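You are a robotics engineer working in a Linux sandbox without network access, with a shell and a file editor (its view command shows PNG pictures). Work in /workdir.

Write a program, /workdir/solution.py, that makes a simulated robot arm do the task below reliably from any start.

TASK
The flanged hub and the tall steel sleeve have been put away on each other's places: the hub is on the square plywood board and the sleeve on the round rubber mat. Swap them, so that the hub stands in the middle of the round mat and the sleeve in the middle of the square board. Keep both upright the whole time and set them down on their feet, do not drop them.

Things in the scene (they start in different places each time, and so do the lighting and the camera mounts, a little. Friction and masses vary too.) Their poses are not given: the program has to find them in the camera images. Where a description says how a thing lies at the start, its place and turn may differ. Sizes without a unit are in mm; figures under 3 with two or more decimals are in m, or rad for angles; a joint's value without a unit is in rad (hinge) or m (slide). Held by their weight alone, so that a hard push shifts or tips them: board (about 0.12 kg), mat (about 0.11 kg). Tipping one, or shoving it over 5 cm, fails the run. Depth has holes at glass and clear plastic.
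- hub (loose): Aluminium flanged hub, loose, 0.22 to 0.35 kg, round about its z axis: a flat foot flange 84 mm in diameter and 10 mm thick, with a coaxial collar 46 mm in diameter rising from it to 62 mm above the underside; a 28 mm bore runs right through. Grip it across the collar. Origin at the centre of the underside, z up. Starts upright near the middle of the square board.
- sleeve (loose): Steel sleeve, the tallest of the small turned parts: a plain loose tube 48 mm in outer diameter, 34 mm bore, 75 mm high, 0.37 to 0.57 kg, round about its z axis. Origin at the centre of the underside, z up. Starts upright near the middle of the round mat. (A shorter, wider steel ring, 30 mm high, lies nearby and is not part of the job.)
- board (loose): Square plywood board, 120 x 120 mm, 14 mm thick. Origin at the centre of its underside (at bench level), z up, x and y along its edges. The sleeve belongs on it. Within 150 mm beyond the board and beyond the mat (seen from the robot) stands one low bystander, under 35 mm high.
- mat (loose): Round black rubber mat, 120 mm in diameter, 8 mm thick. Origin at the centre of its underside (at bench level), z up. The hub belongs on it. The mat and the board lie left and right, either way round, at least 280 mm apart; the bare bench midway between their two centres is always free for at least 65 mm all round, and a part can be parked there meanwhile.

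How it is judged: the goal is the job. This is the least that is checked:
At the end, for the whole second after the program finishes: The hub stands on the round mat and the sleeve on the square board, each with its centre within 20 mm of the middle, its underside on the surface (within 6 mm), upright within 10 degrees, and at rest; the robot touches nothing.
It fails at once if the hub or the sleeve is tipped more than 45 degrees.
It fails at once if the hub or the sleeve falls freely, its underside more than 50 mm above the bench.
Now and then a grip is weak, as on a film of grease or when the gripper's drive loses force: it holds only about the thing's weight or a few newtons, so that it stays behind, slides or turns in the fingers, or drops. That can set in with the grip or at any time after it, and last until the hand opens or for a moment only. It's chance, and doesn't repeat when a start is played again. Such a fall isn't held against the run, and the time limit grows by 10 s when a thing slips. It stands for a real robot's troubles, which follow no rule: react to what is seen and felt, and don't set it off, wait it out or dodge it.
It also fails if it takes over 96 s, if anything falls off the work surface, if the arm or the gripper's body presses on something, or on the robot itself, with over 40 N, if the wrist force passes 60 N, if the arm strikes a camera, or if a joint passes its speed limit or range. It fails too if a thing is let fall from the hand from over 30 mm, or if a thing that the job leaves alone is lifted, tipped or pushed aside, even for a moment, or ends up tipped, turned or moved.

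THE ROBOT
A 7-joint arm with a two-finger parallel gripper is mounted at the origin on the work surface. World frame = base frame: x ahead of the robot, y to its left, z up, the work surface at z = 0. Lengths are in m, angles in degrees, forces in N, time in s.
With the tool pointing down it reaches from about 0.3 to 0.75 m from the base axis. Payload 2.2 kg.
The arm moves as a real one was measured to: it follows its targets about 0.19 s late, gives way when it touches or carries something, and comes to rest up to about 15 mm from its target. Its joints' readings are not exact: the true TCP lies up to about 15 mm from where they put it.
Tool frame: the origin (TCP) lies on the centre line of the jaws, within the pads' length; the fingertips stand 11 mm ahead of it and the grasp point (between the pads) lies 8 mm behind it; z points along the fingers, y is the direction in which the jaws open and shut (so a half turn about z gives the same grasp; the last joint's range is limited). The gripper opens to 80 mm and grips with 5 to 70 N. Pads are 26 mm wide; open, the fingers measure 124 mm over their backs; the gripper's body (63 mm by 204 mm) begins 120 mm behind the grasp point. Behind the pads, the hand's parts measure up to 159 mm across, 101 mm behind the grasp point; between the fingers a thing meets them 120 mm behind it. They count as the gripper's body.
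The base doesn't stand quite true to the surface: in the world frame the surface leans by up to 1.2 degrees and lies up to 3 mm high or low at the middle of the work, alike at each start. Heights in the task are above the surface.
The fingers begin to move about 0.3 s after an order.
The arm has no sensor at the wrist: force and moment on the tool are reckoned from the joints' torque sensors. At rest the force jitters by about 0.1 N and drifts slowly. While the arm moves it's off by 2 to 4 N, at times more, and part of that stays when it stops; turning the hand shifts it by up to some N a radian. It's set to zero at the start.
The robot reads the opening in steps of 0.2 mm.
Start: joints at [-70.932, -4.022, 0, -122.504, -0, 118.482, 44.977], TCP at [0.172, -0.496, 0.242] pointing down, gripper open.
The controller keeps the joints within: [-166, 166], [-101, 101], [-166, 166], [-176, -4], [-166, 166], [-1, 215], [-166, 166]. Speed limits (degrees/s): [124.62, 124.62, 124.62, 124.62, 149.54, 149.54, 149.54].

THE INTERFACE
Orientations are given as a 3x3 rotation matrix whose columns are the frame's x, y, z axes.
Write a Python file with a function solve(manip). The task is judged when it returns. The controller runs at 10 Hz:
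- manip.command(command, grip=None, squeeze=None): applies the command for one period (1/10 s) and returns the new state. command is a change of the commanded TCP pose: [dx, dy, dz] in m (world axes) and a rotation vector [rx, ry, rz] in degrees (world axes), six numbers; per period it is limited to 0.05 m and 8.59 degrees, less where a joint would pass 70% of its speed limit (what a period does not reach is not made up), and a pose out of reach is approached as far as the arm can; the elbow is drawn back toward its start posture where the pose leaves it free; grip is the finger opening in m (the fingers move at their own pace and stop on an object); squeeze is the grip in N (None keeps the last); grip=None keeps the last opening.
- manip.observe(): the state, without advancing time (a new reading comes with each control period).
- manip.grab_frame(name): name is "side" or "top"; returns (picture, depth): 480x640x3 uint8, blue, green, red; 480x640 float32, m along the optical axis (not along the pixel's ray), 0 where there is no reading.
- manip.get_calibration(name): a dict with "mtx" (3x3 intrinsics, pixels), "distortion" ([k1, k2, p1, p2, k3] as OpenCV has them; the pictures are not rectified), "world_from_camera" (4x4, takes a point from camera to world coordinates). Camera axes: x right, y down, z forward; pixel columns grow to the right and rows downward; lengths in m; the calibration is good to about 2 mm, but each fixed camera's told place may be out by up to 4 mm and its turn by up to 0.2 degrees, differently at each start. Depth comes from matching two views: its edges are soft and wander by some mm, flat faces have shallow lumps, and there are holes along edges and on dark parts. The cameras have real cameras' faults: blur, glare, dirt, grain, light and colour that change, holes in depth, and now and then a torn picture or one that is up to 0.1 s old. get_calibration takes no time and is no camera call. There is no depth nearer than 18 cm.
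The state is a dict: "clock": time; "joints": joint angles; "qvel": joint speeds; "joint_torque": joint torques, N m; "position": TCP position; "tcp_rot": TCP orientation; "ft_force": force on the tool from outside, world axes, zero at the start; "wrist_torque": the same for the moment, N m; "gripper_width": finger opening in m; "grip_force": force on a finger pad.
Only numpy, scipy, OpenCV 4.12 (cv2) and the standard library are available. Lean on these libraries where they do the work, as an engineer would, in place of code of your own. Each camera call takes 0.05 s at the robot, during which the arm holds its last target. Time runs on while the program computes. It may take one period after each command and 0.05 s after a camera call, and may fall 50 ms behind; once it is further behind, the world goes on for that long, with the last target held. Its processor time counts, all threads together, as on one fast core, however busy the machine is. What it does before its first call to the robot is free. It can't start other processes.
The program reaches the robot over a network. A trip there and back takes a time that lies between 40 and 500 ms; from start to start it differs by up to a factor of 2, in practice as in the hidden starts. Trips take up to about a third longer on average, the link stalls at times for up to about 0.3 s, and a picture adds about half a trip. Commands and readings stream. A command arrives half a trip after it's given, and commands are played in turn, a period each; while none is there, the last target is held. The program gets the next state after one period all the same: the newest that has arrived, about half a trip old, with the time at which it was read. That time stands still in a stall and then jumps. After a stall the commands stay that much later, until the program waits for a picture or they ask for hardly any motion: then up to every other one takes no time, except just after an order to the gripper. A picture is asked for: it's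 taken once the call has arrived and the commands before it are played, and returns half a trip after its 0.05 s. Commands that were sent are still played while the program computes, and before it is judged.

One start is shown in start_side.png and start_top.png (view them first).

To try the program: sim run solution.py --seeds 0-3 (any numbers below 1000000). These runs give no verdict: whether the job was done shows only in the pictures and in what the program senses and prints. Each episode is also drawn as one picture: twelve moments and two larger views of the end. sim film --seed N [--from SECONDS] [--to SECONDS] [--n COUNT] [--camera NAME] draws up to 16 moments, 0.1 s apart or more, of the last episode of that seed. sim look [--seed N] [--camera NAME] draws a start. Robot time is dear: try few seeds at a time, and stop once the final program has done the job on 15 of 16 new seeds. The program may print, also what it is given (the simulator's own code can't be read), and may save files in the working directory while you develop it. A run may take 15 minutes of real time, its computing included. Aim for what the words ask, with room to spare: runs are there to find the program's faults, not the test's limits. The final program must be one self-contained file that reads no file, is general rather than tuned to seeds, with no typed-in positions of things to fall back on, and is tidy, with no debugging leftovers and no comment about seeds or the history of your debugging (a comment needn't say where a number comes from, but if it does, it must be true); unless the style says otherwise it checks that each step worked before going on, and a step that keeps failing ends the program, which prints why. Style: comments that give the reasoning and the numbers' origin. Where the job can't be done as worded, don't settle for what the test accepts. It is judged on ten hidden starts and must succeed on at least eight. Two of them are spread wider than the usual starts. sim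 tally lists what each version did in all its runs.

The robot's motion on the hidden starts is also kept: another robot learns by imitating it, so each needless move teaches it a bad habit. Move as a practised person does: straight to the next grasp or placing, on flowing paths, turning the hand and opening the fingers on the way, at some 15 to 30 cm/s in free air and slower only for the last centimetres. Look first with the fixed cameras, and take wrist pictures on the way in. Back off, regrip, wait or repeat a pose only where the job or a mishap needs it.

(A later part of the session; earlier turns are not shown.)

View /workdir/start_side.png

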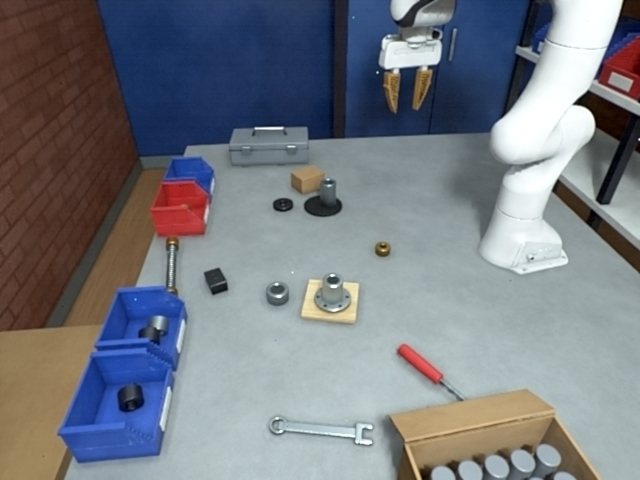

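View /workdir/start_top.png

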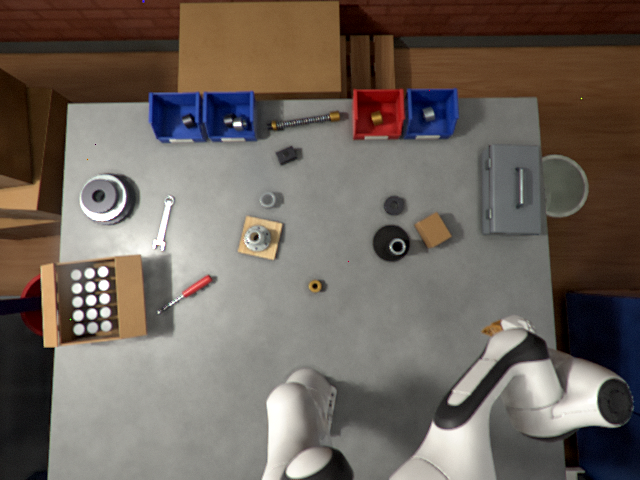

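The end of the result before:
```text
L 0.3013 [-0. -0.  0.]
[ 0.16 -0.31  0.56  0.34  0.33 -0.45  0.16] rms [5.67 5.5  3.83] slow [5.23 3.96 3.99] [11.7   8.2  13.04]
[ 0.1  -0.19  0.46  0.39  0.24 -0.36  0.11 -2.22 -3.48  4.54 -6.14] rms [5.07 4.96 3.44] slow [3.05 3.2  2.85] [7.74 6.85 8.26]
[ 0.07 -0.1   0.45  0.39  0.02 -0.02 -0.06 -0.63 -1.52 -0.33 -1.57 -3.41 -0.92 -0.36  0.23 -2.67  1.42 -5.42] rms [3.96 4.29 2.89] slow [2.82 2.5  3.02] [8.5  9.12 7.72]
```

```bash
cd /workdir; cat > fit2.py <<'E'
import pickle,glob,numpy as np,sys
exec(open('fit.py').read().split('runs=[]')[0])
L=.3013
runs=[]
cal,log,pics=pickle.load(open(sorted(glob.glob('data/e_*'))[0],'rb'));runs.append([(c,c,s,0) for c,s in log])
for f in sorted(glob.glob('logs/*')):
    r=[];ph='';name=''
    for e in pickle.load(open(f,'rb'))[0]:
        if e[0]=='>':
            ph=e[1]
            if ph=='grip':name=e[2]
        else:
            s=e[3];r.append((e[1],e[1]+e[2],s,-1 if ph=='release' or (ph=='grip' and s['grip_force']>5) or (ph=='set_down' and s['ft_force'][2]>-1.5) else (0 if s['grip_force']<5 else (4.6 if name=='sleeve' else 2.8))))
    runs.append(r)
R=[]
for r in runs:
    R.append(dict(t=np.array([x[2]['clock'] for x in r]),g=np.array([x[0] for x in r]),c=np.array([x[1] for x in r]),p=np.array([x[2]['position'] for x in r]),q=np.radians([x[2]['joints'] for x in r]),J=np.array([fk(x[2]['joints'],L)[1] for x in r]),w=np.array([x[3] for x in r])))
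def build(r,mode,wid,meas=False):
    J=r['J'];g=r['g'];c=r['c'];dq=np.einsum('nij,nj->ni',np.linalg.pinv(J)[:,:,:3],np.diff(g,axis=0,prepend=g[:1]))
    if meas:dq=np.roll(np.diff(r['q'],axis=0,prepend=r['q'][:1]),-3,0)
    S=[];sg=np.zeros(7)
    for d in dq:sg=np.clip(sg+d/wid,-1,1);S.append(sg)
    S=np.array(S);K=np.diag([40,30,50,25,35,25,10.])+J.transpose(0,2,1)@np.diag([mode[0]]*3+[mode[1]]*3)@J
    C=J[:,:3]@np.linalg.inv(K);i=np.arange(9,len(g)-3);t=r['t'];i=i[(abs(t[i]-t[i-8]-.8)<.06)&(r['w'][i]>=0)]
    lag=np.stack([c[i-k]-c[i-4] for k in(2,3,5,6,7)],2)
    X=np.concatenate([lag,C[i]*((S[i-4]+S[i-3])/2)[:,None],np.tile(np.eye(3),(len(i),1,1)),(C[i]@J[i,2][...,None])*r['w'][i,None,None]],2)
    return X,r['p'][i]-c[i-4],np.linalg.norm((c[i-2]-c[i-7])[:,:2],axis=1)/.5
for meas in(0,1):
 for mode in((750,15),(400,15),(200,5),(0,0)):
  for wid in(.001,.004,.01):
    X,Y,V=(np.concatenate(z) for z in zip(*[build(r,mode,wid,meas) for r in R]))
    W=np.where(V<.06,1,.3)[:,None]
    w=np.linalg.lstsq((X*W[...,None]).reshape(-1,X.shape[2]),(Y*W).ravel(),rcond=None)[0];res=Y-X@w
    print(meas,mode,wid,w[5:12],w[12:15]*1e3,w[15:],'rms',res.std(0)*1e3,'slow',np.sqrt((res[V<.06]**2).mean(0))*1e3,abs(res[V<.06]).max(0)*1e3)
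E
python3 fit2.py
```

```text
0 (750, 15) 0.001 [ 1.19 -1.26 -0.5   0.05 -0.43 -0.56 -0.69] [-2.77 -1.91 -3.51] [-0.86] rms [5.13 5.21 2.46] slow [2.92 2.92 2.3 ] [7.09 7.03 5.58]
0 (750, 15) 0.004 [ 0.65 -1.32 -1.64  0.26 -1.08 -0.52 -0.21] [-2.83 -1.5  -3.55] [-0.87] rms [5.19 5.06 2.48] slow [2.79 2.84 2.29] [7.53 7.05 5.64]
0 (750, 15) 0.01 [ 1.4  -1.3  -2.2  -0.05 -2.86 -0.89 -1.13] [-2.9  -1.62 -3.44] [-1.01] rms [5.1  4.91 2.51] slow [2.74 2.74 2.24] [7.27 6.07 6.1 ]
0 (400, 15) 0.001 [ 0.66 -0.83 -0.3   0.06 -0.14 -0.39 -0.3 ] [-2.74 -1.92 -3.53] [-0.54] rms [5.18 5.25 2.47] slow [2.89 2.96 2.32] [7.01 7.18 5.51]
0 (400, 15) 0.004 [ 0.35 -0.87 -0.98  0.13 -0.56 -0.41 -0.05] [-2.82 -1.5  -3.58] [-0.54] rms [5.23 5.08 2.52] slow [2.79 2.86 2.32] [7.49 7.07 5.63]
0 (400, 15) 0.01 [ 0.8  -0.86 -1.33 -0.08 -1.63 -0.66 -0.61] [-2.91 -1.61 -3.45] [-0.63] rms [5.14 4.92 2.54] slow [2.75 2.76 2.26] [7.19 6.07 6.34]
0 (200, 5) 0.001 [ 0.42 -0.5  -0.19 -0.04  0.1  -0.4  -0.19] [-2.77 -2.   -3.49] [-0.32] rms [5.3  5.35 2.53] slow [2.88 3.04 2.31] [6.86 7.36 5.59]
0 (200, 5) 0.004 [ 0.21 -0.53 -0.6  -0.03 -0.07 -0.42  0.22] [-2.88 -1.6  -3.51] [-0.32] rms [5.31 5.2  2.55] slow [2.86 2.92 2.27] [7.13 7.04 5.67]
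0 (200, 5) 0.01 [ 0.46 -0.53 -0.87 -0.19 -0.66 -0.6  -0.15] [-3.02 -1.84 -3.36] [-0.37] rms [5.16 5.07 2.55] slow [2.76 2.88 2.18] [6.2  5.93 6.46]
0 (0, 0) 0.001 [ 0.16 -0.03 -0.06 -0.09  0.3  -0.28  0.  ] [-2.79 -2.09 -2.69] [-0.05] rms [5.24 5.87 3.26] slow [2.94 3.15 2.4 ] [6.94 7.64 6.43]
0 (0, 0) 0.004 [ 0.16 -0.05 -0.18 -0.06  0.16 -0.22  0.  ] [-3.02 -1.87 -2.83] [-0.05] rms [5.38 5.78 3.01] slow [3.12 3.08 2.32] [7.17 7.45 6.5 ]
0 (0, 0) 0.01 [ 0.21 -0.08 -0.28 -0.08  0.08 -0.25 -0.  ] [-3.42 -1.94 -3.11] [-0.05] rms [5.35 5.72 3.03] slow [2.94 3.16 2.26] [6.24 6.91 6.62]
1 (750, 15) 0.001 [-2.42 -1.51  0.1  -0.82 -4.18 -1.29  1.81] [-2.41 -0.54 -4.17] [-0.87] rms [4.14 4.16 2.41] slow [2.27 1.96 2.26] [7.64 5.27 8.29]
1 (750, 15) 0.004 [-2.89 -1.55  0.38 -0.83 -3.75 -1.21  2.41] [-2.19 -0.56 -4.25] [-0.97] rms [4.14 4.3  2.62] slow [2.4  2.07 2.35] [7.95 5.35 8.7 ]
1 (750, 15) 0.01 [-4.81 -1.4   0.81 -0.64 -3.03 -1.17  4.94] [-2.15 -0.91 -4.11] [-0.97] rms [4.24 4.6  2.7 ] slow [2.69 2.2  2.42] [8.21 5.93 8.22]
1 (400, 15) 0.001 [-1.41 -1.04  0.03 -0.54 -2.52 -0.89  1.  ] [-2.42 -0.48 -4.22] [-0.54] rms [4.17 4.15 2.42] slow [2.29 1.96 2.26] [7.59 5.35 8.18]
1 (400, 15) 0.004 [-1.7  -1.06  0.2  -0.54 -2.27 -0.83  1.37] [-2.21 -0.5  -4.3 ] [-0.6] rms [4.17 4.29 2.63] slow [2.43 2.08 2.35] [7.87 5.19 8.77]
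1 (400, 15) 0.01 [-2.92 -0.95  0.45 -0.44 -1.85 -0.81  2.97] [-2.15 -0.86 -4.13] [-0.61] rms [4.25 4.59 2.69] slow [2.71 2.21 2.42] [8.1  5.76 8.27]
1 (200, 5) 0.001 [-0.66 -0.7   0.06 -0.44 -1.7  -0.67  0.89] [-2.46 -0.72 -4.26] [-0.3] rms [4.22 4.13 2.36] slow [2.29 2.02 2.2 ] [7.72 6.08 7.26]
1 (200, 5) 0.004 [-0.87 -0.7   0.15 -0.43 -1.55 -0.62  1.33] [-2.29 -0.7  -4.3 ] [-0.34] rms [4.25 4.27 2.55] slow [2.44 2.16 2.3 ] [7.93 5.79 8.18]
1 (200, 5) 0.01 [-1.76 -0.61  0.27 -0.38 -1.26 -0.6   3.29] [-2.12 -1.05 -4.08] [-0.35] rms [4.29 4.59 2.61] slow [2.72 2.28 2.37] [8.14 5.28 7.66]
1 (0, 0) 0.001 [ 0.09 -0.03  0.17 -0.06 -0.62 -0.17  0.  ] [-3.06 -1.37 -2.7 ] [-0.04] rms [4.64 4.47 3.51] slow [2.69 2.26 2.68] [6.23 7.45 6.77]
1 (0, 0) 0.004 [ 0.07 -0.03  0.17 -0.06 -0.56 -0.16  0.  ] [-2.96 -1.29 -2.59] [-0.04] rms [4.71 4.61 3.55] slow [2.79 2.33 2.68] [6.51 6.99 6.61]
1 (0, 0) 0.01 [ 0.05 -0.01  0.17 -0.05 -0.47 -0.15 -0.  ] [-2.72 -1.41 -2.39] [-0.04] rms [4.74 4.86 3.56] slow [2.94 2.46 2.67] [7.   6.15 6.7 ]
```

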